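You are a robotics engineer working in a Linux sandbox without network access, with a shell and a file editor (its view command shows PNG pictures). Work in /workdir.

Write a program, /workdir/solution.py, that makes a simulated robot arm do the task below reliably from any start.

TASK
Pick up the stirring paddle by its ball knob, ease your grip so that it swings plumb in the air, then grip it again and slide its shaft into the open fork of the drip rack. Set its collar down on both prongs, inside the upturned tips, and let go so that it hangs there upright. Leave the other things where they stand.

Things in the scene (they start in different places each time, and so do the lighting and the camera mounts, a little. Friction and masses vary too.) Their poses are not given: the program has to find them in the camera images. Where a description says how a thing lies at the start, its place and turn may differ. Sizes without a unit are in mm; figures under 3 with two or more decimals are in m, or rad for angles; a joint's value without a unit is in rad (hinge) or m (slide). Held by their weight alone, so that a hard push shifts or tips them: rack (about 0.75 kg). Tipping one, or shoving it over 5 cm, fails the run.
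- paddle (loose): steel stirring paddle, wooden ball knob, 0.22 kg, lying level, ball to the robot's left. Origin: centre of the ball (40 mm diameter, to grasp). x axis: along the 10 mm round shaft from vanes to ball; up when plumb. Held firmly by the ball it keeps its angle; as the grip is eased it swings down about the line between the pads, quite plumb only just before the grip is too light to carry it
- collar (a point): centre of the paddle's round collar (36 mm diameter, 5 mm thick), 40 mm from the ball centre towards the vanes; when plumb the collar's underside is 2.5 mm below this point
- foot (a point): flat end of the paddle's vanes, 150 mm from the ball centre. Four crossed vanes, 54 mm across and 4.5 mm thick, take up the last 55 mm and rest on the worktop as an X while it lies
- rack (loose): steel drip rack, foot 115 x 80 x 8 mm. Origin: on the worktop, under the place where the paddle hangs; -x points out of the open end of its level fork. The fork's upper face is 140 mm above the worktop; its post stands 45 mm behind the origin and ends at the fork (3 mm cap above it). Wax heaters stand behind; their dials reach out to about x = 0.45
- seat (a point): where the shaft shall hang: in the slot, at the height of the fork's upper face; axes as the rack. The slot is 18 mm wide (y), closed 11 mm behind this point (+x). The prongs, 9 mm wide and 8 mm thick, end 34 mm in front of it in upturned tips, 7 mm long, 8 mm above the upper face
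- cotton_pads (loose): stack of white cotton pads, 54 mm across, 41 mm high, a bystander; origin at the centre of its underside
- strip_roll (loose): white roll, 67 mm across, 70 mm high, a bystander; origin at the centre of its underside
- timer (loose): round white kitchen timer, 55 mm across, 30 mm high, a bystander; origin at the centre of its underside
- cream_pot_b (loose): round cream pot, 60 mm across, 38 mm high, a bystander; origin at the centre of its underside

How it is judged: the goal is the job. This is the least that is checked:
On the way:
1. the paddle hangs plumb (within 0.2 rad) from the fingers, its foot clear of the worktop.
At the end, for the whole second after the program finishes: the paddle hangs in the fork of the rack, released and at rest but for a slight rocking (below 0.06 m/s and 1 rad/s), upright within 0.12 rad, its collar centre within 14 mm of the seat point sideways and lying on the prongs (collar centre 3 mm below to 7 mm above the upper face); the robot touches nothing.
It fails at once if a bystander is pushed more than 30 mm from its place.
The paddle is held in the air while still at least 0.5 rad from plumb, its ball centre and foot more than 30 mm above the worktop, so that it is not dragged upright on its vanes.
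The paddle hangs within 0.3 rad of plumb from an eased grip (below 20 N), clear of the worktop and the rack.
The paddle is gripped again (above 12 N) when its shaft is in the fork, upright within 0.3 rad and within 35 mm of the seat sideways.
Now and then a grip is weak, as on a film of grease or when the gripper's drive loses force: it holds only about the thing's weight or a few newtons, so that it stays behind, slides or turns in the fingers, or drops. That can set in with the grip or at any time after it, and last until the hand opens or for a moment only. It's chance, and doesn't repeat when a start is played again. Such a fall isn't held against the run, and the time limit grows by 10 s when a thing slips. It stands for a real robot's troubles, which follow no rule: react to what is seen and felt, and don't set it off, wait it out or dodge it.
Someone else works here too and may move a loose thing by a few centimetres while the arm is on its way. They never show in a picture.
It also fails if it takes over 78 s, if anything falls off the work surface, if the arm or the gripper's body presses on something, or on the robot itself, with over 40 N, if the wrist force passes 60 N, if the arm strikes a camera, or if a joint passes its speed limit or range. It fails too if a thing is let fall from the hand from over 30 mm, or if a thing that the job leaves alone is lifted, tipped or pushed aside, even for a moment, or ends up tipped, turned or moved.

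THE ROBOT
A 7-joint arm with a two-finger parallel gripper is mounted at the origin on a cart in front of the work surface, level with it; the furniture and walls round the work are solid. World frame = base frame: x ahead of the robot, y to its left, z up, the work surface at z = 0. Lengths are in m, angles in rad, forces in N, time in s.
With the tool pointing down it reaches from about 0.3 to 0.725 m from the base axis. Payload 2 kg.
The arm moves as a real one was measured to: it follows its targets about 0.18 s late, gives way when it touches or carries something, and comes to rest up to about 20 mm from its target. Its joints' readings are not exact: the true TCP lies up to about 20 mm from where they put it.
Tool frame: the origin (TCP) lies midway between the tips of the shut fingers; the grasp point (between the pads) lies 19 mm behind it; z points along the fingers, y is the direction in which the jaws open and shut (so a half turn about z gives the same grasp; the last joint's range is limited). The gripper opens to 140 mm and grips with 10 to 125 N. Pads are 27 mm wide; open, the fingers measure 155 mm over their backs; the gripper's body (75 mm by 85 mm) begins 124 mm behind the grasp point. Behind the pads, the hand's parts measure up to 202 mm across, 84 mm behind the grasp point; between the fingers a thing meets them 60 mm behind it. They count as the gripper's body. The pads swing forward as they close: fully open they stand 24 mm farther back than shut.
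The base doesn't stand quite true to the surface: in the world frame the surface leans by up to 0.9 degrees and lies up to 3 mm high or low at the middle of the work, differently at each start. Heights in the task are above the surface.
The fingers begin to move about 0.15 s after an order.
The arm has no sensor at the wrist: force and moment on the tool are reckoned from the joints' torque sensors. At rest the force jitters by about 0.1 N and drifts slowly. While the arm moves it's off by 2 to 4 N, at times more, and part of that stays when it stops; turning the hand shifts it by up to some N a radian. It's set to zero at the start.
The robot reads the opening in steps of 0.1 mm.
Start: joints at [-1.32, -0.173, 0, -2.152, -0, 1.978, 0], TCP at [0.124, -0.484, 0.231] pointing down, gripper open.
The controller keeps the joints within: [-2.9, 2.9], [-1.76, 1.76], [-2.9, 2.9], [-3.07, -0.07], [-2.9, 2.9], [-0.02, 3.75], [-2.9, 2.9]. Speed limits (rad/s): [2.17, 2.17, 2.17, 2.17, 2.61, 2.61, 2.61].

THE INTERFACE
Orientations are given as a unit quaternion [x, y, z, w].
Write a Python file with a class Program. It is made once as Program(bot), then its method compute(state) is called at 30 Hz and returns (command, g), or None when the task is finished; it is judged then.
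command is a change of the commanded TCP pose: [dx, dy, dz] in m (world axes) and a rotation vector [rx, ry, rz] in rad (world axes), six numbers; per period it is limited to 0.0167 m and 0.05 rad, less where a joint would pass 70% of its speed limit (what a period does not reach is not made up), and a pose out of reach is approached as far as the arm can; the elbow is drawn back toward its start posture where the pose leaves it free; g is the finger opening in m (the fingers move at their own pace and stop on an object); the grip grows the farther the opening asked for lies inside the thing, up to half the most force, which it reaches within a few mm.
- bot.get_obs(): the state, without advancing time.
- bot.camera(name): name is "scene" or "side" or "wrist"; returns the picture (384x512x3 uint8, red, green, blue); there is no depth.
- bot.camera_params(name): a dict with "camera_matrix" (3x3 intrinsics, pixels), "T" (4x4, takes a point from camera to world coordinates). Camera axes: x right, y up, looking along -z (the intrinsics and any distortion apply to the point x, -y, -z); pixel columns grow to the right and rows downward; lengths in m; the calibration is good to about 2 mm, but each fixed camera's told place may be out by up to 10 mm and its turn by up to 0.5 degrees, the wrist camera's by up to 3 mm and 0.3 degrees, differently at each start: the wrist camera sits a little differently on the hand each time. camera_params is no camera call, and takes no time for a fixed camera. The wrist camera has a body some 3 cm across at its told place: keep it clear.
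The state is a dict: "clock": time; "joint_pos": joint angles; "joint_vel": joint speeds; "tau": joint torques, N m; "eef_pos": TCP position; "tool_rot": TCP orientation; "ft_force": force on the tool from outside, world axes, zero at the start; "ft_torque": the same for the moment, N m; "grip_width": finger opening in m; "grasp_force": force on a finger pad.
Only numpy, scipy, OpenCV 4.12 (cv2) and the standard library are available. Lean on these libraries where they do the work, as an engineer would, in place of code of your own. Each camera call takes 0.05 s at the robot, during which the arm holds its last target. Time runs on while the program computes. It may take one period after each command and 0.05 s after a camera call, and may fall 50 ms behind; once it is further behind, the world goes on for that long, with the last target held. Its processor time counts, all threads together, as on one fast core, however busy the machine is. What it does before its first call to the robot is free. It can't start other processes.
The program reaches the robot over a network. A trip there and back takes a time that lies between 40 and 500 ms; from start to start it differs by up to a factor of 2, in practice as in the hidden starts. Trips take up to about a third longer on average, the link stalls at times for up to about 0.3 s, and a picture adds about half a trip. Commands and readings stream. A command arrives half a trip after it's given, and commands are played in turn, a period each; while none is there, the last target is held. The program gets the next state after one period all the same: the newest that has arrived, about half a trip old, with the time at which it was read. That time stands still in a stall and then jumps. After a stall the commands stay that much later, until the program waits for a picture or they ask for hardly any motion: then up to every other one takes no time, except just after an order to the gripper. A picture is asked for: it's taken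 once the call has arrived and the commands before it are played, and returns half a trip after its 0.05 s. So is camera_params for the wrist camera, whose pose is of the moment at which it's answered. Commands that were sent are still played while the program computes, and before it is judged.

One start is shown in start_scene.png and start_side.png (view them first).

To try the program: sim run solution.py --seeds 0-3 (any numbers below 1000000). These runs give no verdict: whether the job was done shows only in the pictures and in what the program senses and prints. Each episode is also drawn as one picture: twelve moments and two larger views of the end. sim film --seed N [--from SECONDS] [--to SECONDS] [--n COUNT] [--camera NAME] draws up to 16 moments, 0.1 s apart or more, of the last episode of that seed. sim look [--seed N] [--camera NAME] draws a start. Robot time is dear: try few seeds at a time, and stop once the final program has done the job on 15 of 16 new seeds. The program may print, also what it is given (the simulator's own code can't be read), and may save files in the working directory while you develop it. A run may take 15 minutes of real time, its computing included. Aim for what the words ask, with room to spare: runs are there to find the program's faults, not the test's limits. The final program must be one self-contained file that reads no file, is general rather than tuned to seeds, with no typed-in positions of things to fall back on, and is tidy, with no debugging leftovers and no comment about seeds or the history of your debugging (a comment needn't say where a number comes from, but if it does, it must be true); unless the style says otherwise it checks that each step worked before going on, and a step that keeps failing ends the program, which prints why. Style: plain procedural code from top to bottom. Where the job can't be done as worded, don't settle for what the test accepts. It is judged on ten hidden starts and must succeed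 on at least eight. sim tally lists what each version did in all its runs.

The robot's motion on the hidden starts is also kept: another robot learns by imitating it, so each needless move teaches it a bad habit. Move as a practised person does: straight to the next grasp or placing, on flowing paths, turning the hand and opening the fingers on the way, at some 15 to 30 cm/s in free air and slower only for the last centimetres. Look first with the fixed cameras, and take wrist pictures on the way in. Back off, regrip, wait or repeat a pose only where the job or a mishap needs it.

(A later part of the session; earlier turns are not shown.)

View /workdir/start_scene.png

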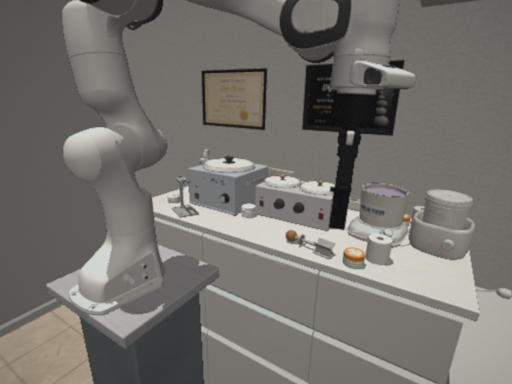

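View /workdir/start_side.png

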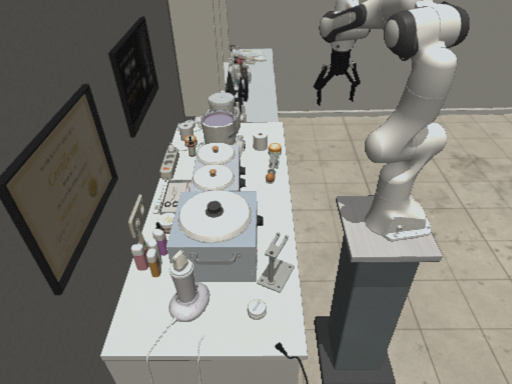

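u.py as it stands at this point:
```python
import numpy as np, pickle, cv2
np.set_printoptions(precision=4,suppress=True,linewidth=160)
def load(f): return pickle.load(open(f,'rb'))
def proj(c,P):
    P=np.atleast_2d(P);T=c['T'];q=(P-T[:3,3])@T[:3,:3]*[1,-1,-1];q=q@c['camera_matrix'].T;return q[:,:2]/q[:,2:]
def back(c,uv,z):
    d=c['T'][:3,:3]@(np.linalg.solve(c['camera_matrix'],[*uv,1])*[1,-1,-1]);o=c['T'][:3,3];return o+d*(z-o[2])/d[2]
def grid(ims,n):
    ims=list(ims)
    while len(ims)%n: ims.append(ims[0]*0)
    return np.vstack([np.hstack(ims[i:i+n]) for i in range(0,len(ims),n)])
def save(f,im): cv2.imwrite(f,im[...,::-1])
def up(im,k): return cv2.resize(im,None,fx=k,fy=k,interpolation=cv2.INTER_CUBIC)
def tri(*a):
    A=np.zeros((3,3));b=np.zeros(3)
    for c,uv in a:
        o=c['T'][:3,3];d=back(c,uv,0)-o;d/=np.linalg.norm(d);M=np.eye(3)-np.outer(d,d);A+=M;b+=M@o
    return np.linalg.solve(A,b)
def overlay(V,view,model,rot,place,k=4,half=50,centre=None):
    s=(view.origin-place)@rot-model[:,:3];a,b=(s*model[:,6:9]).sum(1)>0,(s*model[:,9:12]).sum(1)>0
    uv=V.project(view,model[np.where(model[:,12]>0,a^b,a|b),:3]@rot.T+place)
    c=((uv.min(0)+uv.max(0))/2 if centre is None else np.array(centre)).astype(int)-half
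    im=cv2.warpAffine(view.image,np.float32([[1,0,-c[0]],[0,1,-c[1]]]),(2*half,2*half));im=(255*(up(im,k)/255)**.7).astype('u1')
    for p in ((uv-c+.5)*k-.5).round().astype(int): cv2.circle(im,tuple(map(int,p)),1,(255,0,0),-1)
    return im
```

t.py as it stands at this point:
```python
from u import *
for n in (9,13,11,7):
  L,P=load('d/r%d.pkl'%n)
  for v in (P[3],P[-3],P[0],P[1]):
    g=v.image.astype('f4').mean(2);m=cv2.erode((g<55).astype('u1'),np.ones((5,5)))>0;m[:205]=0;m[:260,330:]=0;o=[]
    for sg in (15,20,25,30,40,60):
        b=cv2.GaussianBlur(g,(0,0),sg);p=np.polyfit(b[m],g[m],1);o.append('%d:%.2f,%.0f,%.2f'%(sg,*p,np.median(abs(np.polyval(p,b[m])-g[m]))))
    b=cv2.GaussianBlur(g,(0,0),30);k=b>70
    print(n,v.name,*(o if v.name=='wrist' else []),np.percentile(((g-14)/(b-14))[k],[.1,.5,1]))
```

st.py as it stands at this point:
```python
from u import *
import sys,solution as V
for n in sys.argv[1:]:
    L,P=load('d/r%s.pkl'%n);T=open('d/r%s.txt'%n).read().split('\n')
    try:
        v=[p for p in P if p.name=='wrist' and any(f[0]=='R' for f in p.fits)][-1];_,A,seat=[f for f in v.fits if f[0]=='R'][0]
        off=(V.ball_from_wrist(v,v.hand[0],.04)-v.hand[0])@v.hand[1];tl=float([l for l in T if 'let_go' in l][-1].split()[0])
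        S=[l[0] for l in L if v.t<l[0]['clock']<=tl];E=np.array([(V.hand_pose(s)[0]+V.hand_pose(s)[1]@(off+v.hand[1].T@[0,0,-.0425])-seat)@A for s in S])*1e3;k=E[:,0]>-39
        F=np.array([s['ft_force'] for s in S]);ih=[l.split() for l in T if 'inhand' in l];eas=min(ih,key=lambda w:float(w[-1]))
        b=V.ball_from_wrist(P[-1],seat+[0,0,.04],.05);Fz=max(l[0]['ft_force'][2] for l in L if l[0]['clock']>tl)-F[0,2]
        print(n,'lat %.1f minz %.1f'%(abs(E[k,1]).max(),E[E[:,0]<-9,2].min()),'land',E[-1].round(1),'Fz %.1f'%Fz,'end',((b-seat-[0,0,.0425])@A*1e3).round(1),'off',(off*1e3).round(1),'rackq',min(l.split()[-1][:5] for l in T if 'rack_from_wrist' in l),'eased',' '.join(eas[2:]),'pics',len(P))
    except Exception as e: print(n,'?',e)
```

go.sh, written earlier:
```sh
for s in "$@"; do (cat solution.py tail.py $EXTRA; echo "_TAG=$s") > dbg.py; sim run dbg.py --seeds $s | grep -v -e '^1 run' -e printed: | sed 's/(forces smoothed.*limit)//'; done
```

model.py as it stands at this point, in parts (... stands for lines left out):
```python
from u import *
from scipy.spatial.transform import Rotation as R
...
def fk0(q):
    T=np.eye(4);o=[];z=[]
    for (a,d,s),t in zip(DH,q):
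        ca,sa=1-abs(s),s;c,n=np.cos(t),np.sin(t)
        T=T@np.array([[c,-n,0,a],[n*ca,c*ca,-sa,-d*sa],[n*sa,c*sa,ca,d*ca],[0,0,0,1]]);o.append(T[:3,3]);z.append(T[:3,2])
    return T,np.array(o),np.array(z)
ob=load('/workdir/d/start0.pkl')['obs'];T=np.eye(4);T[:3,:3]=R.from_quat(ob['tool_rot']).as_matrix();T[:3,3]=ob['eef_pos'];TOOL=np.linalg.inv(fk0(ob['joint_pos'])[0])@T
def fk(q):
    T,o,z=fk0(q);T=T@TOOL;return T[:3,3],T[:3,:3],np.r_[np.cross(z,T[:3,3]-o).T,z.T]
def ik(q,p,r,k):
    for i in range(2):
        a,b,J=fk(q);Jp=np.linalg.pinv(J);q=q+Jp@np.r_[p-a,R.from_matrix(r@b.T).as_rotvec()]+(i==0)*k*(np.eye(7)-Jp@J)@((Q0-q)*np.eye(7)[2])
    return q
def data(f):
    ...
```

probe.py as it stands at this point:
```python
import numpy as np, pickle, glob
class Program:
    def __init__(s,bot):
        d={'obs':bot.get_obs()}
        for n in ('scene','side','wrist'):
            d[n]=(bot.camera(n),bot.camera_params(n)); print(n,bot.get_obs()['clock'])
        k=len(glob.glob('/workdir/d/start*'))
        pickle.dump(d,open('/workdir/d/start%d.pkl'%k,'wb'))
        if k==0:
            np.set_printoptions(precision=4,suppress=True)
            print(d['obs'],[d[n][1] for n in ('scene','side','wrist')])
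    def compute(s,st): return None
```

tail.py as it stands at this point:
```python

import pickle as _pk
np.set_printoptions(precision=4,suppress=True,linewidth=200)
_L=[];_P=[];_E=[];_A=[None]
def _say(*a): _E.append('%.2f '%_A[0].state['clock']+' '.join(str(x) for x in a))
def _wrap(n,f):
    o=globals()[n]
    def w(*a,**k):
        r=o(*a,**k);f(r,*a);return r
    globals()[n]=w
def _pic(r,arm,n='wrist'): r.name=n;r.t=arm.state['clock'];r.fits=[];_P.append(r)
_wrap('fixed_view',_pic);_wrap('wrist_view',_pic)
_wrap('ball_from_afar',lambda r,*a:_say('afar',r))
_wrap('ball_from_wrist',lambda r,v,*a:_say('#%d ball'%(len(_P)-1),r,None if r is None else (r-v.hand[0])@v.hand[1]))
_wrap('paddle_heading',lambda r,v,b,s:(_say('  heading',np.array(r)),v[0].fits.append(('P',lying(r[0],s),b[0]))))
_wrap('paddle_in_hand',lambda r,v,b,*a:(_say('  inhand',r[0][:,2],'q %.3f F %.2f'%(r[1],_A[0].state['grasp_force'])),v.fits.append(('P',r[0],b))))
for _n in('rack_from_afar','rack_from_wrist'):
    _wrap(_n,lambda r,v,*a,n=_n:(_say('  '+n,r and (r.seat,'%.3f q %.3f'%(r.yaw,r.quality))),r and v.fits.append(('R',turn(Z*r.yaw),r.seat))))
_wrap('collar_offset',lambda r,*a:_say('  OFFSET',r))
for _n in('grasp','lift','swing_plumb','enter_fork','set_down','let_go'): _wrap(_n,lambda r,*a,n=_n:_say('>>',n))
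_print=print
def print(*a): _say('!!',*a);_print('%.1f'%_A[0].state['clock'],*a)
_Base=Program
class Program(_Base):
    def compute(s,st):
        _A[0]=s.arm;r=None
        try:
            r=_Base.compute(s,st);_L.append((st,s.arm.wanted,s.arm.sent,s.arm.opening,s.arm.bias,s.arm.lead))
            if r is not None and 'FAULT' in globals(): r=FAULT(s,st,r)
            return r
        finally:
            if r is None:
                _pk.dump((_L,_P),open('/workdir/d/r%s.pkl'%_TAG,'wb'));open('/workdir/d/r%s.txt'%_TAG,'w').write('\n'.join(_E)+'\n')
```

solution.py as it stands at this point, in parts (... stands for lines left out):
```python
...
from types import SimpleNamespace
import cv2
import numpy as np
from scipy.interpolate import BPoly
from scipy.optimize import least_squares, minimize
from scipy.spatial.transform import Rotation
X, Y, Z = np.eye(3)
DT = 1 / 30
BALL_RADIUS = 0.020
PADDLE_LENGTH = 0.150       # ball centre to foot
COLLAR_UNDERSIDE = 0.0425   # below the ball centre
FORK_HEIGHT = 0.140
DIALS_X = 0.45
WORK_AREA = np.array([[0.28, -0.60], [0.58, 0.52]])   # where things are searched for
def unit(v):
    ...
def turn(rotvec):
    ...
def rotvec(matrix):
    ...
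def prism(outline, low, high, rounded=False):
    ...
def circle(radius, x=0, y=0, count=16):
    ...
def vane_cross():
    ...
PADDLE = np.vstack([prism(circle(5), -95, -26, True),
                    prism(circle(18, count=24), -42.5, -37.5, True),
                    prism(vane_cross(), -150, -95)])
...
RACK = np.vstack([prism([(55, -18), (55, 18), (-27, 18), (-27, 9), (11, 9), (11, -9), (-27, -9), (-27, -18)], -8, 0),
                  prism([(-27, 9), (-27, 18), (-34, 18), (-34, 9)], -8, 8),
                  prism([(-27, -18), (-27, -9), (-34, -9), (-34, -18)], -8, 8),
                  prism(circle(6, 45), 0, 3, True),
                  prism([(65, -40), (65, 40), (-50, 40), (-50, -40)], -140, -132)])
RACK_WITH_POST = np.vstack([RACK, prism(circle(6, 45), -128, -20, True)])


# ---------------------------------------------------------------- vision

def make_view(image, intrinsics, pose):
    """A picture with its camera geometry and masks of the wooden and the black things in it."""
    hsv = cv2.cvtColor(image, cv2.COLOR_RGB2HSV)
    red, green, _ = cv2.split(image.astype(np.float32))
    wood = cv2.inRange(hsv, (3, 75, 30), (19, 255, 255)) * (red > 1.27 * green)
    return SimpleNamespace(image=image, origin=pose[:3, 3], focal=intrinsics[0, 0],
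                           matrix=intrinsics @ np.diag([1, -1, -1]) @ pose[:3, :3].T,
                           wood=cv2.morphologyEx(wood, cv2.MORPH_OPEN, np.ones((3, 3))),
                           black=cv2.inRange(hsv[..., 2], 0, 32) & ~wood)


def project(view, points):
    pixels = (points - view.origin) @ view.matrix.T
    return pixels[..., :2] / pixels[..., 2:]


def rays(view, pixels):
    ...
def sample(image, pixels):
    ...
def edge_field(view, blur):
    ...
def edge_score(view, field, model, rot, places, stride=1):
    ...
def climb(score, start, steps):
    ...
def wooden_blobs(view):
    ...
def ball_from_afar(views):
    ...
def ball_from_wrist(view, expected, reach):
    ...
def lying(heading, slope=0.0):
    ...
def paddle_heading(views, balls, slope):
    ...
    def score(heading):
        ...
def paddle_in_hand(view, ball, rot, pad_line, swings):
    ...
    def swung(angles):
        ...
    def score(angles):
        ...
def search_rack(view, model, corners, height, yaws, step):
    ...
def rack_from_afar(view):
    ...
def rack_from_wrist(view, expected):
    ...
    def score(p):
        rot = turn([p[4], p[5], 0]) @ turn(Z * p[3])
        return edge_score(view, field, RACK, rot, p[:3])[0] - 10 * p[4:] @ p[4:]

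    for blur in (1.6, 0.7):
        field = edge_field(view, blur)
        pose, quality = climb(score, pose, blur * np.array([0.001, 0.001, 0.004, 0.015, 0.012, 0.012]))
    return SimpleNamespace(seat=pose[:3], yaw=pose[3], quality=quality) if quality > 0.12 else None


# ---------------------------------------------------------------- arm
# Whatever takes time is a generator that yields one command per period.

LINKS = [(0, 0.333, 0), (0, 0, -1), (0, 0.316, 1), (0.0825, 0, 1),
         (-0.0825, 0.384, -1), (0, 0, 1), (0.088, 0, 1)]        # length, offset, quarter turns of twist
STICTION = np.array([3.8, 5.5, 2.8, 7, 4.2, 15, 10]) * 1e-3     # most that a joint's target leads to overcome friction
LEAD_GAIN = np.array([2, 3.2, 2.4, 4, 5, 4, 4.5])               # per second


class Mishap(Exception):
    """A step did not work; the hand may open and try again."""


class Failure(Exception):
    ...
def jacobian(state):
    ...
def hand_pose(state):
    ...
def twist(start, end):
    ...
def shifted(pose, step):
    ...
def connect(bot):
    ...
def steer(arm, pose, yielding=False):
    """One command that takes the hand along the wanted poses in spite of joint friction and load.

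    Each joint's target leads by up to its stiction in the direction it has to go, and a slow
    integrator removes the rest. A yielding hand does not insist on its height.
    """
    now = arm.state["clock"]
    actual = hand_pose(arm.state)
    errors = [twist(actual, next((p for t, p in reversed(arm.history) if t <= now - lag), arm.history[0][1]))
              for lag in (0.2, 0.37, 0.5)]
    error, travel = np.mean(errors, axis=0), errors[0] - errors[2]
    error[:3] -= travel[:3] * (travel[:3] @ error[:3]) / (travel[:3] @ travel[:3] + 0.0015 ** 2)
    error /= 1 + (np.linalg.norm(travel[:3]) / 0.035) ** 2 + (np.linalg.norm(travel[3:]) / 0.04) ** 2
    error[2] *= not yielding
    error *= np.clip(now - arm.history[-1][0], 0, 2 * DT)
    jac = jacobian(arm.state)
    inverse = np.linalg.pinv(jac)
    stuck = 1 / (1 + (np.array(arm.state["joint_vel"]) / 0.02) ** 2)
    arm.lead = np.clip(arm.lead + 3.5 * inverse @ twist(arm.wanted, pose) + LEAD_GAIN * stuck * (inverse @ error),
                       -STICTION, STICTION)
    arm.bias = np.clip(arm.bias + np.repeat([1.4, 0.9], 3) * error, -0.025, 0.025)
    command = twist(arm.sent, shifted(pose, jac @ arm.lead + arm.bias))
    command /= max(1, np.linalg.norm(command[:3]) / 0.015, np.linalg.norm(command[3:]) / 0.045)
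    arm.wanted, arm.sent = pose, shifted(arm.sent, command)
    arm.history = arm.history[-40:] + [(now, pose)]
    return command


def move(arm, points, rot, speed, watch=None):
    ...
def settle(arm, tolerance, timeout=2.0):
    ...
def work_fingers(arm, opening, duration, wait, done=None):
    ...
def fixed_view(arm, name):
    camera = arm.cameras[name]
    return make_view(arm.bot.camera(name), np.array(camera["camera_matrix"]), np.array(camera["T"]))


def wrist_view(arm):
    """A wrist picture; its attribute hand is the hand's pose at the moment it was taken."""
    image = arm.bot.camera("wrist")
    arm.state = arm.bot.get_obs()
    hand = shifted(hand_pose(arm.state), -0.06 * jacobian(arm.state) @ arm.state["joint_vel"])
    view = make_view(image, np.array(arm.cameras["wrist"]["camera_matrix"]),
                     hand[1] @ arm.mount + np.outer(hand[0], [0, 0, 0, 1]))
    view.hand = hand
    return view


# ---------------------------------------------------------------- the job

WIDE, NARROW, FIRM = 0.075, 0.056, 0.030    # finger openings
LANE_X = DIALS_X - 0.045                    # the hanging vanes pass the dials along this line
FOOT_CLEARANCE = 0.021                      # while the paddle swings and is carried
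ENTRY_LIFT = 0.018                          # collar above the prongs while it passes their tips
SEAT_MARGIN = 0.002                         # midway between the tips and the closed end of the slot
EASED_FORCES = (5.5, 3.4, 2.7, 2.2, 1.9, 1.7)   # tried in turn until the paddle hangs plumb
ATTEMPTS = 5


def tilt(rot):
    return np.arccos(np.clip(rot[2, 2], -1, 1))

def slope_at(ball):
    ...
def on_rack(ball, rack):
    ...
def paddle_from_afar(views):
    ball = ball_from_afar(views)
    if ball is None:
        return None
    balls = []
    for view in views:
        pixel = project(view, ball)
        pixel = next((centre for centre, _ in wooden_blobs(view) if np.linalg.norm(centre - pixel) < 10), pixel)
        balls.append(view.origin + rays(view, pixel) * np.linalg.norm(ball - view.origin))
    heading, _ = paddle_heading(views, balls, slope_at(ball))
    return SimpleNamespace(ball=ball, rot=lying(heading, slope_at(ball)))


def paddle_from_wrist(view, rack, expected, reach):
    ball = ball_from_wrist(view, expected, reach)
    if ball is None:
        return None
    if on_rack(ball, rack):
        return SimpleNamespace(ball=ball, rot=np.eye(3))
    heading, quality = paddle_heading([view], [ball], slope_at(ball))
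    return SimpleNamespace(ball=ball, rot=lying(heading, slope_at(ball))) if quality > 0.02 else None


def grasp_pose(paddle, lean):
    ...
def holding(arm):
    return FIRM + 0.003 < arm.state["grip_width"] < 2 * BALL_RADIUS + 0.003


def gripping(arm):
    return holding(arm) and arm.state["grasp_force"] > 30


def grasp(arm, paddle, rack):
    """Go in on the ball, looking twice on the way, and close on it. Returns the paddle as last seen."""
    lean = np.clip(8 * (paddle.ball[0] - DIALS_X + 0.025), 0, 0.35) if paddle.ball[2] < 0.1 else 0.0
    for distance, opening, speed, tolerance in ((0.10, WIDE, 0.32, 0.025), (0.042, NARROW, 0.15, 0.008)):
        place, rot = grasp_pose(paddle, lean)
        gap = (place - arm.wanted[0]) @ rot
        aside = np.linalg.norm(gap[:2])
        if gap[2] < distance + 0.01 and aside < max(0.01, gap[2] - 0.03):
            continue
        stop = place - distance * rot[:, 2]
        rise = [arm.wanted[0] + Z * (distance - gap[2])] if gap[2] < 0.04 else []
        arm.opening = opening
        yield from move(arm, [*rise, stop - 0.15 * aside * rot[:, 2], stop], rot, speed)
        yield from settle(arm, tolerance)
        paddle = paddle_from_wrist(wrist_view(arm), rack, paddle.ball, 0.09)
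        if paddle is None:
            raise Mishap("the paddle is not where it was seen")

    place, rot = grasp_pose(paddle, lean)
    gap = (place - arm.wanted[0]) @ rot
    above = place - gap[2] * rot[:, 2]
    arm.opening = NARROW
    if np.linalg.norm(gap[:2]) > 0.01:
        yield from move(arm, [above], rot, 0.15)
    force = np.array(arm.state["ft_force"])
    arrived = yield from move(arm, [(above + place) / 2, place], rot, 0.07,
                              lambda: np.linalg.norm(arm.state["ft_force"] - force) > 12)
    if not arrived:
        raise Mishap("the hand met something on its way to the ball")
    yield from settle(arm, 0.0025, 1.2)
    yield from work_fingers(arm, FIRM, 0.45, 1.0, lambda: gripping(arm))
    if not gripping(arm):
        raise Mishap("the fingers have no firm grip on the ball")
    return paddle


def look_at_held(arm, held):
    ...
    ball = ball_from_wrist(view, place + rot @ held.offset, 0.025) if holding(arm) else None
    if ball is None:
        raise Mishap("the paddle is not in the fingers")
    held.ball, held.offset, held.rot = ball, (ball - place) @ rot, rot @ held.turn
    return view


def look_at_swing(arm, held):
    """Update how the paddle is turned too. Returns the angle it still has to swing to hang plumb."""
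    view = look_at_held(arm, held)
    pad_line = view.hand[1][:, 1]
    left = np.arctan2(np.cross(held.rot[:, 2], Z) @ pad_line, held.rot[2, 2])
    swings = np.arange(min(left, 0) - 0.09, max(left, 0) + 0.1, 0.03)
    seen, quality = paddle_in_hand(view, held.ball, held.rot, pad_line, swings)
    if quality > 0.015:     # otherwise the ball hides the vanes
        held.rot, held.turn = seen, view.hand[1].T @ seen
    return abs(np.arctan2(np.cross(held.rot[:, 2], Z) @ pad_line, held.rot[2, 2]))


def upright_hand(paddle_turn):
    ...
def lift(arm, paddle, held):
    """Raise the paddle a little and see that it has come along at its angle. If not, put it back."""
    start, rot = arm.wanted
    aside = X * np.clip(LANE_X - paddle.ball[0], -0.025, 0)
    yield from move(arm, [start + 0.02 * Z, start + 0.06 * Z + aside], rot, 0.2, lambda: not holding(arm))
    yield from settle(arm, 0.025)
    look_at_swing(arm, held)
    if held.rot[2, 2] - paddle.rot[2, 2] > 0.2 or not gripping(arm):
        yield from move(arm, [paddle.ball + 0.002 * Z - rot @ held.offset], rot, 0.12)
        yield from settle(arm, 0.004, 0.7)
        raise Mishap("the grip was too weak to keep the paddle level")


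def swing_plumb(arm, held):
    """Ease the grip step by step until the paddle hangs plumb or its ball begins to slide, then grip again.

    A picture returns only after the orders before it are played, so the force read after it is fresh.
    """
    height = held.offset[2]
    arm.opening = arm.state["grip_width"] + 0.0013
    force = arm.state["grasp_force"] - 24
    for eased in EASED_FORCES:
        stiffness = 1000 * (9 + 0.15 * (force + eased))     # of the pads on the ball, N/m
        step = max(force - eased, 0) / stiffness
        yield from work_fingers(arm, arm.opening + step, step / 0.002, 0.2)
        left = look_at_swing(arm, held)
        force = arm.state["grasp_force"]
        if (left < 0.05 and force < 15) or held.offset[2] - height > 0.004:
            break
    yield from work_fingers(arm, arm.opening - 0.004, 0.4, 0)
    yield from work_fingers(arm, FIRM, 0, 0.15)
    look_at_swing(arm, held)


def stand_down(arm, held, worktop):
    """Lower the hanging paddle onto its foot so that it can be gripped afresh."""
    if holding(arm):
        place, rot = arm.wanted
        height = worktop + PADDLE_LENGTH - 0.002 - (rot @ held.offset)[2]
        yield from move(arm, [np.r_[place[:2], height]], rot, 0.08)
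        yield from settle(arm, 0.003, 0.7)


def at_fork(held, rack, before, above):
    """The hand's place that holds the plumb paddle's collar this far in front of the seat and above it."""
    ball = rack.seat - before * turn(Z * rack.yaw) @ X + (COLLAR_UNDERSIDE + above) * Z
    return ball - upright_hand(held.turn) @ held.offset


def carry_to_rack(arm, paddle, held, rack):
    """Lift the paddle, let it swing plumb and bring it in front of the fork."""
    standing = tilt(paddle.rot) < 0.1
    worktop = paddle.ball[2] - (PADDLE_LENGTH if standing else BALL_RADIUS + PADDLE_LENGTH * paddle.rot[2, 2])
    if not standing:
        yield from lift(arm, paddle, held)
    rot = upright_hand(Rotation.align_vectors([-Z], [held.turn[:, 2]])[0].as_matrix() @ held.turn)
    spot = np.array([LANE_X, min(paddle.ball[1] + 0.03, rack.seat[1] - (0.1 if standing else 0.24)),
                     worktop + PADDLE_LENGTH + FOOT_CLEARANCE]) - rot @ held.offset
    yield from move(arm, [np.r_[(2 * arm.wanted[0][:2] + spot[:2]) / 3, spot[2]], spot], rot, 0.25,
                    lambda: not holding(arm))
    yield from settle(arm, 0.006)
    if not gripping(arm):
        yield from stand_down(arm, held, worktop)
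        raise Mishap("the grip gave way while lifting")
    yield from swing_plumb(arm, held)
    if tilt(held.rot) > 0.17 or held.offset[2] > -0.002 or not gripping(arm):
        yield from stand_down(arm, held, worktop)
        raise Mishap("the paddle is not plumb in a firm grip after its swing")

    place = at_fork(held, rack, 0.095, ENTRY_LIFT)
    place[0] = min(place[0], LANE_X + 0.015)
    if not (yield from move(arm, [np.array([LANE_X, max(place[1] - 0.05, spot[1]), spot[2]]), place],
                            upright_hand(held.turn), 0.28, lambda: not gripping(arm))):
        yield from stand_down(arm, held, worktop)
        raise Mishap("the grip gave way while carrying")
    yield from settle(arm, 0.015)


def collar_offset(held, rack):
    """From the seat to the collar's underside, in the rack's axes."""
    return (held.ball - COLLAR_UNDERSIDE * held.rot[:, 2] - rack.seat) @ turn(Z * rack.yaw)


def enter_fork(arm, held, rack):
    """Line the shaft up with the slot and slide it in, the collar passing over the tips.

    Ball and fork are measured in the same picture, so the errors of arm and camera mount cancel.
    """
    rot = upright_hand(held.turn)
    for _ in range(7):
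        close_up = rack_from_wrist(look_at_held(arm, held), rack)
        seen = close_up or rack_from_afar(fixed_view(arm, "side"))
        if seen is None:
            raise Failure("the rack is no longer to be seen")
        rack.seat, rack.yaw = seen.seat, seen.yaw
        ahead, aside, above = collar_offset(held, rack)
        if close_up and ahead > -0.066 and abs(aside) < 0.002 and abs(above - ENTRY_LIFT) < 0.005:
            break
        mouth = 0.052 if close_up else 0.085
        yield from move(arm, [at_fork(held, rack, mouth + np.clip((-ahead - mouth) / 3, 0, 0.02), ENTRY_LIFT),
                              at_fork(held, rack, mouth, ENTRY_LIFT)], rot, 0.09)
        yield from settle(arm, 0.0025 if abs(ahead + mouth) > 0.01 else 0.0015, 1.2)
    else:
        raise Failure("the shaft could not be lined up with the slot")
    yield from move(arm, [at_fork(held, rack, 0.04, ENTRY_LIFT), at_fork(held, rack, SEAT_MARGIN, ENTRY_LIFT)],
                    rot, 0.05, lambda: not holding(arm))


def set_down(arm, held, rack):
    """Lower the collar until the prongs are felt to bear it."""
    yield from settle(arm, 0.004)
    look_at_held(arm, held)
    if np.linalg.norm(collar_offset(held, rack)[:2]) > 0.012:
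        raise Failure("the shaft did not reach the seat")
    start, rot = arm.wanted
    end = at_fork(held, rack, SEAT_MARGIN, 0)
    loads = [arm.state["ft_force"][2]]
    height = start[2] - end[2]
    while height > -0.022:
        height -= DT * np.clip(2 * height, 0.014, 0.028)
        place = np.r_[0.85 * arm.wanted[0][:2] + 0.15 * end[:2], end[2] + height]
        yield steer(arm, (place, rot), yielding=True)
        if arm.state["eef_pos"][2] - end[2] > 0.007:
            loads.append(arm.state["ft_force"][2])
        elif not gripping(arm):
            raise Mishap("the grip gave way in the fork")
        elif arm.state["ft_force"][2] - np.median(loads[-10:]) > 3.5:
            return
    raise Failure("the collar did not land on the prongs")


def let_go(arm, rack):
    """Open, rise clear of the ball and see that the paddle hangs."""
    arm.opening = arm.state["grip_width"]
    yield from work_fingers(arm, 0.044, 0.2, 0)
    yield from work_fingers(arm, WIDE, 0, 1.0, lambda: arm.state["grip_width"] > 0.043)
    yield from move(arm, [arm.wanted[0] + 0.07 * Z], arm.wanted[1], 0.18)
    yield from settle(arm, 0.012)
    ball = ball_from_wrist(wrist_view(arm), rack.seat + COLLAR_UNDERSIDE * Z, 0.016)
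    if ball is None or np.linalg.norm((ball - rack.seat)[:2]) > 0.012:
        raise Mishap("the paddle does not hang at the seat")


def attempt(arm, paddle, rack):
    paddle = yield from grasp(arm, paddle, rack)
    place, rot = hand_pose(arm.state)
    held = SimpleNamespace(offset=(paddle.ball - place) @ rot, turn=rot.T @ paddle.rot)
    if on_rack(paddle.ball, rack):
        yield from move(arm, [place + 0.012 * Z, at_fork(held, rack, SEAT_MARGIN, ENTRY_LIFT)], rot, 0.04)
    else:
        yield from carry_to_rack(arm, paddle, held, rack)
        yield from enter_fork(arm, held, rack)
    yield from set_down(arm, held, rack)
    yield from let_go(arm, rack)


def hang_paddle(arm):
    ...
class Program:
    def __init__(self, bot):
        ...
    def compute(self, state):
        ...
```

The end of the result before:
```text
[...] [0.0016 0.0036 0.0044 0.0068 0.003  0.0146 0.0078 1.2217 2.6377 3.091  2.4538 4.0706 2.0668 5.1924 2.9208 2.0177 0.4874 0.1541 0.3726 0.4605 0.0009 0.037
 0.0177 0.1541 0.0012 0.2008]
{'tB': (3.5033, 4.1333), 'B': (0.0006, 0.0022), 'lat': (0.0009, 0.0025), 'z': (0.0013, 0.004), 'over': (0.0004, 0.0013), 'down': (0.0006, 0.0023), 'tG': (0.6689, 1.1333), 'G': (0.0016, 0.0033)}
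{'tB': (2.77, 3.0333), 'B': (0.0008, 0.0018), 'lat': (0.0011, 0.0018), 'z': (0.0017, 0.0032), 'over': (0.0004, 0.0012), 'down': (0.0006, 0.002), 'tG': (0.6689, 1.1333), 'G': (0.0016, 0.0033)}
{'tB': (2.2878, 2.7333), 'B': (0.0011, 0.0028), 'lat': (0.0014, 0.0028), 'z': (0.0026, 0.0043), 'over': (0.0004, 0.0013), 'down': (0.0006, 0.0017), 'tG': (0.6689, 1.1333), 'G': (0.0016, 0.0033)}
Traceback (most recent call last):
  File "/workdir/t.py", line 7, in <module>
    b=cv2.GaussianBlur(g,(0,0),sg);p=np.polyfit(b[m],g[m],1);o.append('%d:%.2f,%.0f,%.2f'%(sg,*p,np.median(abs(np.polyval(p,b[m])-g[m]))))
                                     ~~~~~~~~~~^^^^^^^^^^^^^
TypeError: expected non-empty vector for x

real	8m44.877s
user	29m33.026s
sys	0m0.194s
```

```bash
cd /workdir; cat > ed.py <<'E'
s=open('solution.py').read()
def rep(a,b):
    global s
    assert s.count(a)==1,(s.count(a),a)
    s=s.replace(a,b);open('solution.py','w').write(s)
def between(a,b,c):
    i=s.index(a);rep(s[i:s.index(b,i)],c)
E
python3 - <<'E'
from ed import *
between("def make_view","def project",'''def make_view(image, intrinsics, pose, black_share):
    """A picture with its camera geometry and masks of the wooden and the black things in it.

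    Glare is gauged on the darkest pixels (black_share percent, the gripper) and the light's
    colour on the brightest.
    """
    colour = image.astype(np.float32)
    veil = cv2.blur(cv2.blur(colour, (61, 61)), (61, 61))
    glare = np.percentile((colour[::2, ::2, 1] - 12) / (veil[::2, ::2, 1] + 1), black_share)
    colour -= np.float32(np.clip(glare, 0, 0.35)) * veil
    white = np.percentile(colour[::4, ::4].reshape(-1, 3), 90, axis=0)
    red, green, blue = cv2.split(colour * np.float32(white.mean() / white))
    wood = (red > 1.2 * green + 4) & (red > 1.4 * blue + 6) & (green > blue + 0.12 * (red - blue))
    return SimpleNamespace(image=image, origin=pose[:3, 3], focal=intrinsics[0, 0],
                           matrix=intrinsics @ np.diag([1, -1, -1]) @ pose[:3, :3].T,
                           wood=cv2.morphologyEx(np.uint8(255 * wood), cv2.MORPH_OPEN, np.ones((3, 3))),
                           black=np.uint8(255 * (np.maximum(red, blue) < 28)))


''')
rep('np.array(camera["T"]))','np.array(camera["T"]), 0.1)')
rep("np.outer(hand[0], [0, 0, 0, 1]))","np.outer(hand[0], [0, 0, 0, 1]), 14)")
rep("[3.8, 5.5, 2.8, 7, 4.2, 15, 10]) * 1e-3 ","[2.5, 4.5, 3.6, 7, 3.6, 15, 9]) * 1e-3  ")
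rep("[2, 3.2, 2.4, 4, 5, 4, 4.5])    ","[1.5, 2.8, 2.8, 3, 4.4, 2.6, 5])")
rep("(0.2, 0.37, 0.5)","(0.17, 0.37, 0.48)");rep("0.0015 ** 2","0.0011 ** 2");rep("3.5 * inverse","3.2 * inverse");rep("[1.4, 0.9]","[1.75, 0.65]")
rep("return SimpleNamespace(ball=ball, rot=lying(heading, slope_at(ball)))\n","return SimpleNamespace(ball=ball, rot=lying(heading, slope_at(ball)), close_up=False)\n")
rep("rot=np.eye(3))","rot=np.eye(3), close_up=True)")
rep("slope_at(ball))) if quality","slope_at(ball)), close_up=True) if quality")
between("def grasp(arm","        stop = place - dist",'''def lean_for(ball_x, ball_z):
    """How far the hand leans towards the robot, so that its knuckles pass the dials."""
    return np.clip(8 * (ball_x - DIALS_X + 0.025), 0, 0.35) if ball_z < 0.1 else 0.0


def grasp(arm, paddle, rack):
    """Go in on the ball, looking twice on the way, and close on it. Returns the paddle as last seen."""
    ball_x = paddle.ball[0] + 0.01 * paddle.close_up
    lean = lean_for(ball_x, paddle.ball[2])
    for distance, opening, speed, tolerance in ((0.10, WIDE, 0.32, 0.025), (0.042, NARROW, 0.15, 0.008)):
        place, rot = grasp_pose(paddle, lean)
        gap = (place - arm.wanted[0]) @ rot
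        aside = np.linalg.norm(gap[:2])
        if paddle.close_up and gap[2] < distance + 0.01 and aside < 2 * tolerance:
            continue
''')
rep('''where it was seen")
''','''where it was seen")
        ball_x = np.clip(ball_x, paddle.ball[0] - 0.01, paddle.ball[0] + 0.01)    # the arm's readings are off too
        lean = lean_for(ball_x, paddle.ball[2])
''')
rep("    if not arrived:\n",'    if not arrived and np.linalg.norm(place - arm.state["eef_pos"]) > 0.005:\n')
rep("def look_at_swing(arm, held):","def look_at_swing(arm, held, most=np.pi):")
rep("    swings = np.arange(min(left, 0) - 0.09, max(left, 0) + 0.1, 0.03)","    swings = np.arange(np.clip(left, -most, 0) - 0.09, np.clip(left, 0, most) + 0.1, 0.03)")
rep("    look_at_swing(arm, held)\n    if held.rot","    look_at_swing(arm, held, most=0.45)\n    if held.rot")
between('    arm.opening = arm.state["grip_width"] + 0.0013',"    yield from work_fingers(arm, arm.opening - 0.004",'''    arm.opening = arm.state["grip_width"] + 0.001
    yield from work_fingers(arm, EASED, 1.0, 0.2)
    for eased in EASED_FORCES:
        left = look_at_swing(arm, held)
        force = arm.state["grasp_force"]
        if (left < 0.055 and force < 15) or held.offset[2] - height > 0.004:
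            break
        yield from work_fingers(arm, arm.opening + max(force - eased, 0) / PAD_STIFFNESS, 0.1, 0.25)
''')
rep("WIDE, NARROW, FIRM = 0.075, 0.056, 0.030    # finger openings","WIDE, NARROW, EASED, FIRM = 0.075, 0.056, 0.039, 0.030      # finger openings\nPAD_STIFFNESS = 11e3                        # N per m of opening, in a light grip")
rep("(5.5, 3.4, 2.7, 2.2, 1.9, 1.7)   #","(3.7, 2.9, 2.4, 2.0, 1.8)    #")
rep("    yield from swing_plumb(arm, held)\n","    height = held.offset[2]\n    yield from swing_plumb(arm, held)\n")
rep("held.offset[2] > -0.002 or","held.offset[2] > max(height + 0.004, -0.005) or")
between("def enter_fork","def set_down",'''def approach_fork(arm, held, rack):
    """Bring the shaft to the mouth of the fork.

    Ball and fork are measured in the same picture, so the errors of arm and camera mount cancel.
    """
    for _ in range(5):
        close_up = rack_from_wrist(look_at_held(arm, held), rack)
        seen = close_up or rack_from_afar(fixed_view(arm, "side"))
        if seen is None:
            raise Failure("the rack is no longer to be seen")
        rack.seat, rack.yaw = seen.seat, seen.yaw
        ahead, aside, above = collar_offset(arm, held, rack)
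        if close_up and ahead > -0.072 and abs(aside) < 0.007 and abs(above - ENTRY_LIFT) < 0.007:
            return
        mouth = 0.055 if close_up else 0.085
        yield from move(arm, [at_fork(held, rack, mouth + np.clip((-ahead - mouth) / 3, 0, 0.02), ENTRY_LIFT),
                              at_fork(held, rack, mouth, ENTRY_LIFT)], upright_hand(held.turn), 0.09)
        yield from settle(arm, 0.005, 1.0)
    raise Failure("the shaft could not be brought to the mouth of the fork")


def slide_in(arm, held, rack):
    """Slide along the slot, the collar passing over the tips, only as fast as the shaft stays centred."""
    axis = turn(Z * rack.yaw) @ X
    end = at_fork(held, rack, SEAT_MARGIN, ENTRY_LIFT)
    place, rot = arm.wanted
    left, speed = (end - place) @ axis, 0.0
    stray = place - (end - left * axis)
    for _ in range(round(10 / DT)):
        if left <= 0 or not holding(arm):
            return
        ahead, aside, _ = collar_offset(arm, held, rack)
        allowed = 0.0012 + 0.2 * max(-ahead - 0.04, 0)
        speed += 0.3 * (0.03 * np.clip(2 - abs(aside) / allowed, 0, 1) - speed)
        left -= DT * min(speed, 0.008 + 3 * left)
        stray *= 0.6
        yield steer(arm, (end - left * axis + stray, rot))
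    raise Failure("the shaft could not be kept in the middle of the slot")


''')
between("def collar_offset","def approach_fork",'''def collar_offset(arm, held, rack):
    """From the seat to the collar's underside, in the rack's axes."""
    return (arm.state["eef_pos"] - at_fork(held, rack, 0, 0)) @ turn(Z * rack.yaw)


''')
rep("collar_offset(held, rack)[:2]","collar_offset(arm, held, rack)[:2]")
rep("        yield from enter_fork(arm, held, rack)\n","        yield from approach_fork(arm, held, rack)\n        yield from slide_in(arm, held, rack)\n")
between('''    arm.opening = arm.state["grip_width"]
    yield from work_fingers(arm, 0.044''',"    yield from settle(arm, 0.012)",'''    place, rot = arm.wanted
    arm.opening = arm.state["grip_width"]
    for period in range(1, round(2 / DT)):
        arm.opening = min(arm.opening + 0.002, WIDE)
        yield steer(arm, (place + min(0.0005 * period, 0.003) * Z, rot), yielding=True)
        if arm.state["grip_width"] > 2 * BALL_RADIUS + 0.003:
            break
    else:
        raise Failure("the fingers did not open")
    arm.opening = WIDE
    yield from move(arm, [place + 0.07 * Z], rot, 0.18)
''')
E
sed -i "/collar_offset/d; s/'enter_fork'/'approach_fork','slide_in'/" tail.py
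cat > t.py <<'E'
from u import *
import time
from solution import *
d0=load('d/start0.pkl');o=[]
def re(v):
    w=make_view(v.image,np.eye(3),np.eye(4),14 if v.name=='wrist' else .1);v.wood,v.black=w.wood,w.black;return v
def m(v): im=v.image.copy();im[v.wood>0]=(255,0,0);im[v.black>0]=(0,0,255);return im
for i in range(12):
    d=load('d/start%d.pkl'%i);vs=[make_view(d[n][0],d[n][1]['camera_matrix'],d[n][1]['T'],.1) for n in('scene','side')];b=ball_from_afar(vs)
    print(i,b,[round(min(wooden_blobs(v),key=lambda q:np.linalg.norm(q[0]-project(v,b)))[1]/v.focal/.02*np.linalg.norm(b-v.origin),2).item() for v in vs])
    if i in(1,10):o+=[m(v) for v in vs]
for n in (0,7,9,11,12,13):
    L,P=load('d/r%d.pkl'%n);z=[]
    for v in P:
        if v.name=='wrist':
            t=time.process_time();re(v);t=time.process_time()-t;b=ball_from_wrist(v,v.hand[0],.15);z.append(None if b is None else round(((b-v.hand[0])@v.hand[1])[2].item()*1e3,1))
    print(n,round(t,3),z,sorted({(round(l[3]*1e3,2).item(),round(l[0]['grasp_force'],1)) for l,k in zip([(b[0],0,0,a[3]) for a,b in zip(L,L[1:])],L) if .038<l[3]<.04 and l[0]['clock']-k[0]['clock']>.13}))
    o+=[m(P[3]),m(P[-3])]
save('a.png',grid(o,4))
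E
python3 t.py
```

View /workdir/a.png

```text
0 [ 0.4609 -0.1892  0.0183] [0.99, 0.97]
1 [ 0.4333 -0.1745  0.0209] [0.95, 1.01]
2 [ 0.4653 -0.2029  0.0099] [0.97, 0.99]
3 [ 0.4069 -0.1828  0.0213] [0.95, 0.96]
4 [ 0.4046 -0.2495  0.0222] [0.99, 1.0]
5 [ 0.3932 -0.2181  0.0173] [0.95, 0.95]
6 [ 0.3812 -0.2759  0.0284] [1.01, 1.01]
7 [ 0.4684 -0.2099  0.019 ] [1.04, 0.91]
8 [ 0.3936 -0.1383  0.0305] [0.98, 1.01]
9 [ 0.4613 -0.2524  0.0154] [1.04, 0.99]
10 [ 0.4209 -0.1103  0.025 ] [0.95, 0.8]
11 [ 0.4213 -0.2893  0.0133] [1.02, 0.92]
0 0.006 [94.2, 27.4, -4.4, -3.9, -3.9, -4.1, -4.2, -4.2, -3.5, -3.4, -3.8, -3.8, -3.5, 67.0] [(38.49, 11.9), (39.22, 2.0), (39.23, 4.8), (39.42, 3.1), (39.5, 2.4)]
7 0.005 [86.2, 33.4, -6.1, -5.5, -6.2, -5.9, -5.9, -5.5, -6.7, -6.1, -6.4, 59.2] [(38.63, 10.8), (39.18, 2.4), (39.27, 4.4), (39.44, 3.0)]
9 0.005 [84.2, 31.6, 30.7, -17.7, -18.9, 89.8, 89.6, 20.8, -12.0, -11.4, -12.1, -12.0, -12.3, -11.8, -11.8, -10.2, -9.5, -9.4, -7.2, 59.6] [(38.33, 20.6), (39.03, 7.2), (39.28, 1.8), (39.37, 3.8), (39.48, 2.9), (39.53, 2.3), (39.59, 2.0)]
11 0.004 [87.6, 17.0, -17.1, -16.5, -16.5, -16.4, -15.8, -16.2, -16.0, -16.0, -16.0, 54.7] [(39.22, 2.4), (39.52, 2.4)]
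12 0.004 [81.1, 22.7, -16.7, -16.3, -16.5, -16.2, -15.8, -15.8, -15.5, -15.3, -15.3, 57.0] [(39.22, 2.3), (39.39, 3.5), (39.43, 3.4), (39.5, 2.8)]
13 0.004 [94.2, 19.2, -17.8, -16.3, -15.8, -15.9, -15.8, -16.0, 52.1] [(39.08, 3.5)]
```

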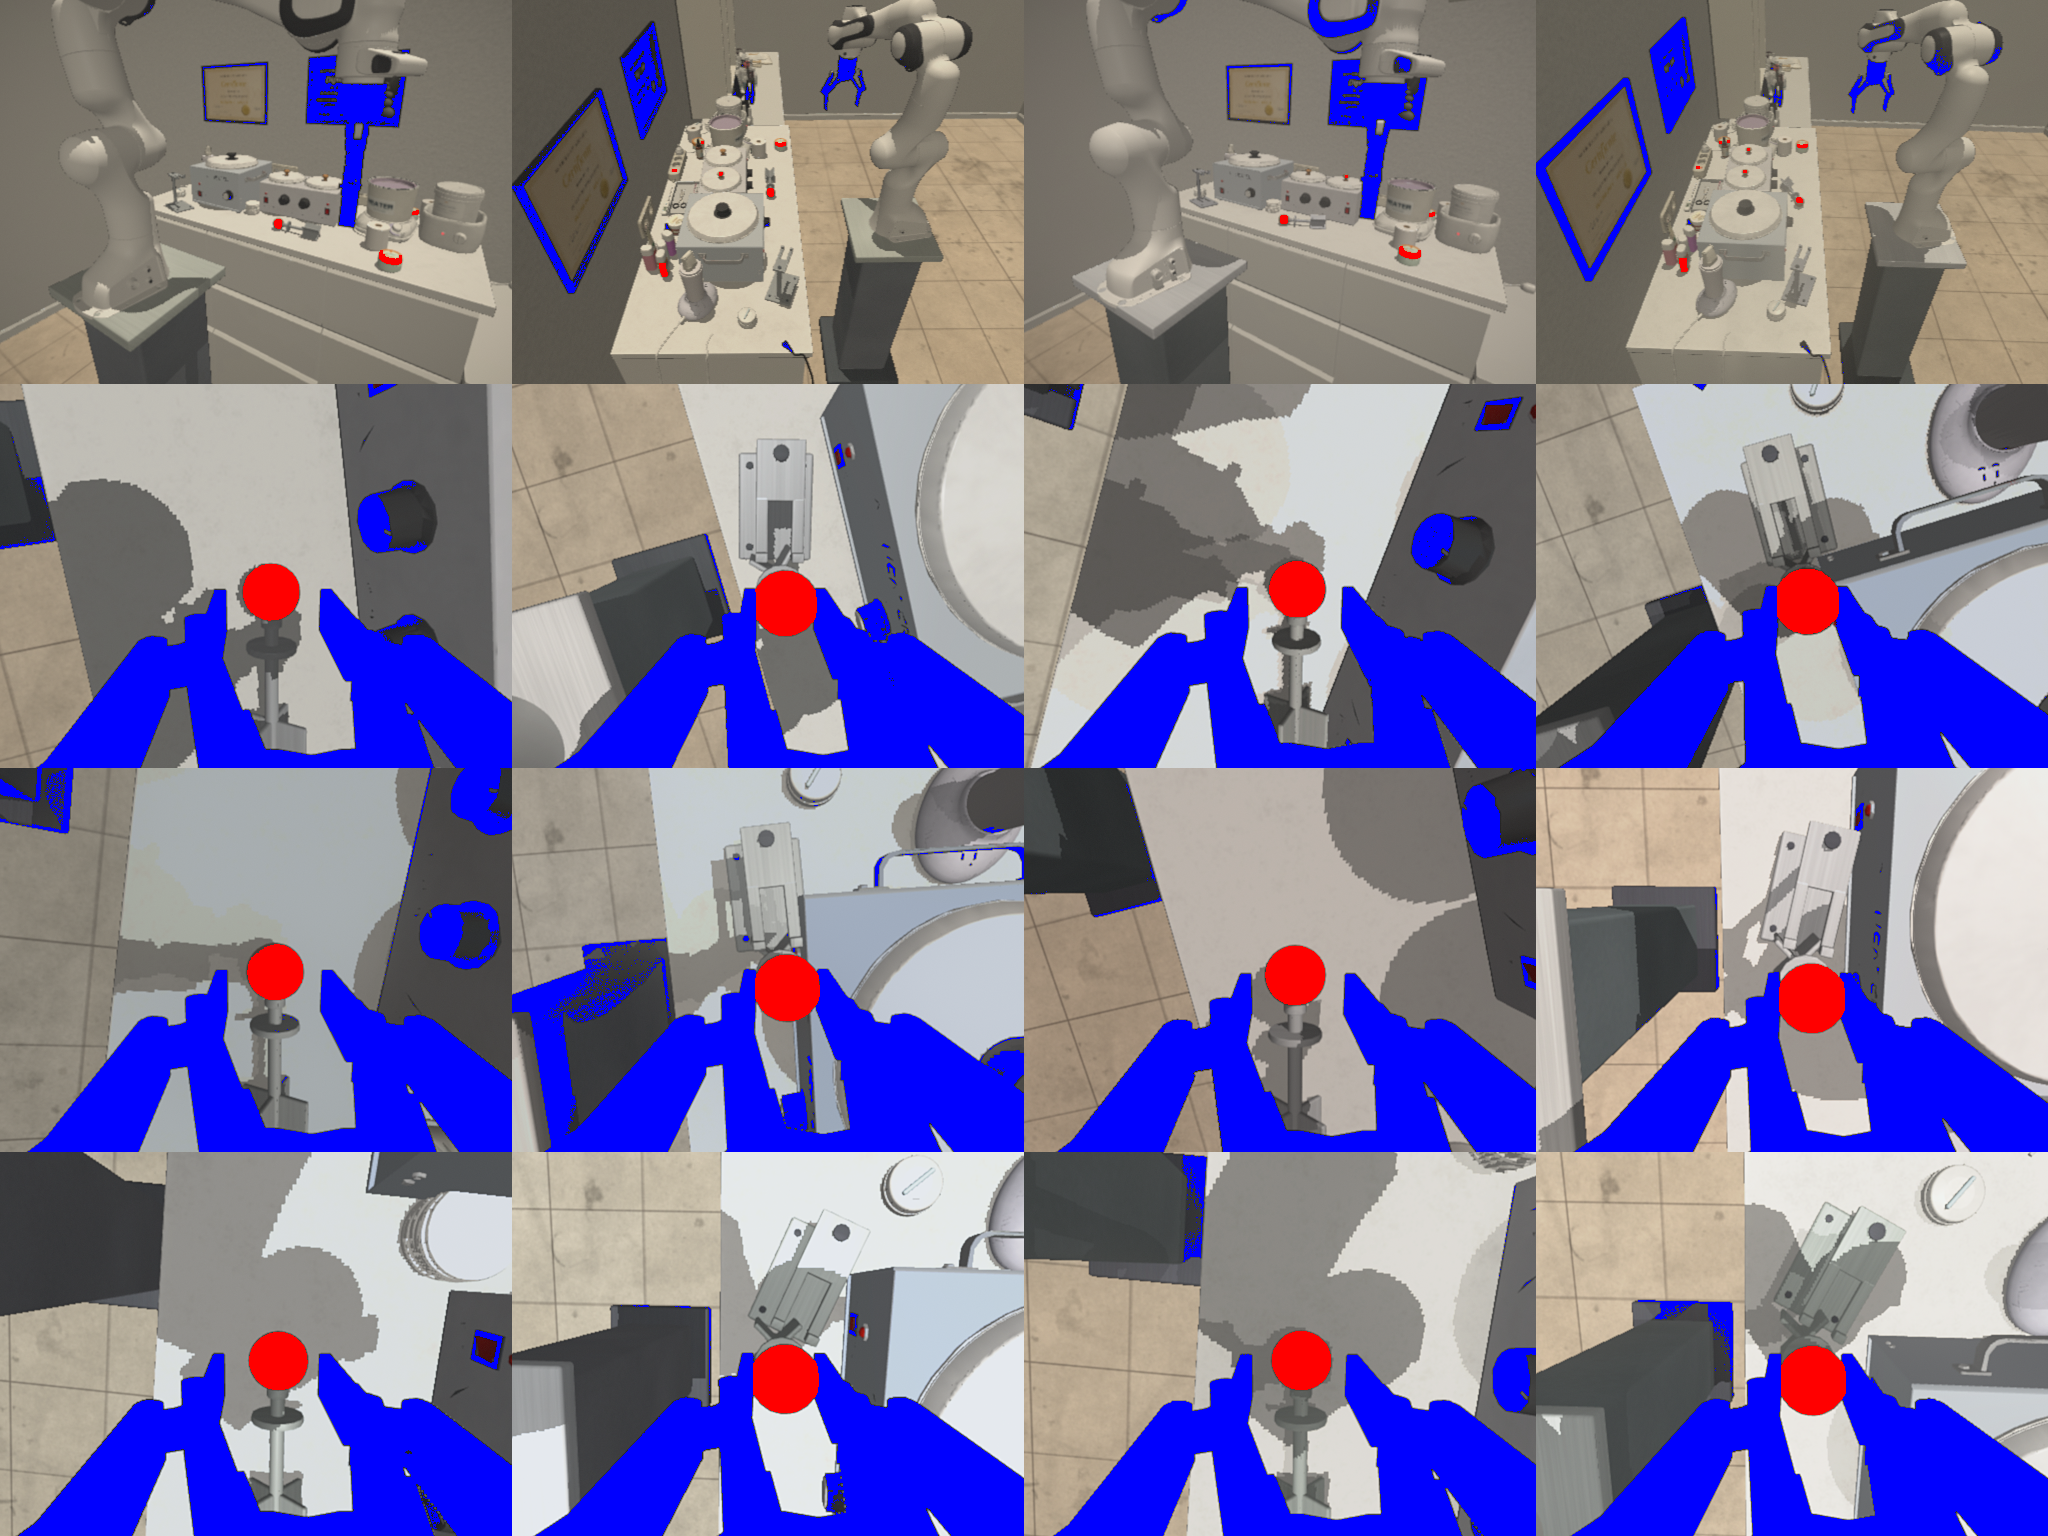

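```bash
cd /workdir; python3 - <<'E'
from ed import *
rep("(3.7, 2.9, 2.4, 2.0, 1.8)    #","(3.8, 3.0, 2.5, 2.2)         #");rep("left < 0.055","left < 0.065")
E
bash go.sh 9 11 13 14 15 16 17 18 | grep -v drawn; python3 st.py 9 11 13 14 15 16 17 18; cat d/r9.txt
```

```text
seed 9: ran (27.53 s, 0.79 s of it while the program computed)
  peaks : {'wrist_N': 7.25, 'joint_speed': 0.46}; upsets: ['paddle was moved 22 mm at 2.2 s']
    11.5 Mishap: the paddle is not plumb in a firm grip after its swing
    26.2 The paddle hangs in the rack.
seed 11: ran (19.58 s, 0.68 s of it while the program computed)
  peaks : {'wrist_N': 5.01, 'joint_speed': 0.39}
    18.2 The paddle hangs in the rack.
seed 13: ran (21.97 s, 0.72 s of it while the program computed)
  peaks : {'wrist_N': 4.9, 'joint_speed': 0.28}; upsets: ['paddle was moved 32 mm at 2.2 s']
    20.6 The paddle hangs in the rack.
seed 14: ran (19.2 s, 0.64 s of it while the program computed)
  peaks : {'wrist_N': 4.88, 'joint_speed': 0.33}
    17.9 The paddle hangs in the rack.
seed 15: ran (20.49 s, 0.66 s of it while the program computed)
  peaks : {'wrist_N': 4.47, 'joint_speed': 0.26}
    19.2 The paddle hangs in the rack.
seed 16: ran (22.6 s, 0.66 s of it while the program computed)
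  peaks : {'wrist_N': 20.36, 'joint_speed': 0.56}; upsets: ['paddle was moved 20 mm at 2.2 s']
    21.2 The paddle hangs in the rack.
seed 17: ran (20.91 s, 0.64 s of it while the program computed)
  peaks : {'wrist_N': 4.93, 'joint_speed': 0.32}
    19.6 The paddle hangs in the rack.
seed 18: stopped at 6.66 s: the force at the wrist passed 60 N (6.66 s, 0.46 s of it while the program computed)
  peaks : {'wrist_N': 60.18, 'joint_speed': 0.23}; upsets: ['paddle was moved 35 mm at 2.2 s']
9 lat 3.0 minz 15.7 land [-0.4 -0.2  4. ] Fz 5.1 end [-1.6 -1.1  1.8] off [ -2.   -0.7 -15.5] rackq 0.364 eased [0.0258 0.0458 0.9986] q 0.113 F 6.63 pics 14
11 lat 2.4 minz 16.8 land [-1.3 -2.   1.1] Fz 7.0 end [-2.2 -1.8  4. ] off [ -0.5  -0.8 -15.9] rackq 0.390 eased [ 0.0433 -0.0225 0.9988] q 0.203 F 7.57 pics 11
13 lat 2.9 minz 17.6 land [-1.7  0.4  1.6] Fz 5.1 end [-0.6 -2.2 -0.2] off [ -1.4  -1.3 -16.6] rackq 0.387 eased [0.0127 0.0497 0.9987] q 0.109 F 4.07 pics 12
14 lat 2.2 minz 13.2 land [-1.2 -0.3 -0.7] Fz 4.0 end [-1.3 -2.7  1.7] off [ -1.9  -0.2 -17.5] rackq 0.316 eased [0.0343 0.0122 0.9993] q 0.134 F 7.59 pics 11
15 lat 2.0 minz 13.4 land [-0.4 -1.7  0.7] Fz 7.0 end [-1.5 -3.   4.8] off [ -3.3   3.2 -18.4] rackq 0.346 eased [0.0001 0.0335 0.9994] q 0.111 F 7.47 pics 11
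16 lat 1.5 minz 15.7 land [-2.   0.3  3.9] Fz 4.1 end [-1.2 -1.7  6.4] off [ -3.5   0.9 -11.9] rackq 0.327 eased [ 0.0268 -0.0125 0.9996] q 0.108 F 6.88 pics 11
17 lat 2.0 minz 11.8 land [-2.2  1.4  5.7] Fz 7.8 end [-3.2 -2.   0.7] off [ -5.    0.9 -17.2] rackq 0.358 eased [0.0008 0.0631 0.998 ] q 0.137 F 4.10 pics 12
0.04 afar [ 0.4611 -0.2517  0.0155]
0.04   heading [1.7534 0.316 ]
0.04   rack_from_afar (array([0.4481, 0.2873, 0.14  ]), '1.599 q 0.304')
0.04 >> grasp
2.88 #2 ball [ 0.4413 -0.2852  0.0232] [0.0335 0.0163 0.086 ]
2.88   heading [1.7597 0.1278]
3.96 #3 ball [ 0.439  -0.2861  0.0252] [-0.0007  0.0022  0.0292]
3.96   heading [1.7587 0.1195]
5.92 >> lift
6.82 #4 ball [ 0.4164 -0.2892  0.0715] [-0.0013 -0.0008 -0.0091]
6.82   inhand [-0.1659  0.9857  0.0282] q 0.104 F 61.64
8.18 >> swing_plumb
9.58 #5 ball [ 0.4026 -0.2552  0.171 ] [-0.0027 -0.0008 -0.0083]
9.58   inhand [0.0258 0.0458 0.9986] q 0.113 F 6.63
10.43 #6 ball [ 0.4026 -0.2554  0.1661] [-0.0024 -0.0008 -0.0033]
10.43   inhand [0.022  0.0187 0.9996] q 0.120 F 62.12
11.47 !! Mishap: the paddle is not plumb in a firm grip after its swing
12.57 #7 ball [ 0.4025 -0.2543  0.156 ] [-0.0035  0.0037 -0.003 ]
12.57   heading [1.4622 0.0615]
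12.57 >> grasp
15.00 >> swing_plumb
16.40 #8 ball [ 0.4049 -0.2267  0.1761] [-0.002  -0.0009 -0.0158]
16.40   inhand [0.0116 0.0442 0.999 ] q 0.088 F 7.31
17.22 #9 ball [ 0.4047 -0.2269  0.1757] [-0.002  -0.0009 -0.0154]
17.22   inhand [0.0117 0.0449 0.9989] q 0.085 F 61.44
19.52 >> approach_fork
19.68 #10 ball [0.4132 0.1898 0.2023] [-0.002  -0.0009 -0.0154]
19.68   rack_from_wrist (array([0.4597, 0.2641, 0.1459]), '1.593 q 0.364')
21.03 #11 ball [0.4589 0.2099 0.2035] [-0.002  -0.0007 -0.0155]
21.03   rack_from_wrist (array([0.4591, 0.2627, 0.1439]), '1.591 q 0.427')
21.03 >> slide_in
23.57 >> set_down
23.87 #12 ball [0.4608 0.2599 0.2061] [-0.0015 -0.0008 -0.0146]
24.87 >> let_go
26.20 #13 ball [0.4603 0.2611 0.1882] [0.0002 0.0078 0.06  ]
26.20 !! The paddle hangs in the rack.
Traceback (most recent call last):
  File "/workdir/st.py", line 4, in <module>
    L,P=load('d/r%s.pkl'%n);T=open('d/r%s.txt'%n).read().split('\n')
        ~~~~^^^^^^^^^^^^^^^
  File "/workdir/u.py", line 3, in load
    def load(f): return pickle.load(open(f,'rb'))
                                    ~~~~^^^^^^^^
FileNotFoundError: [Errno 2] No such file or directory: 'd/r18.pkl'
```

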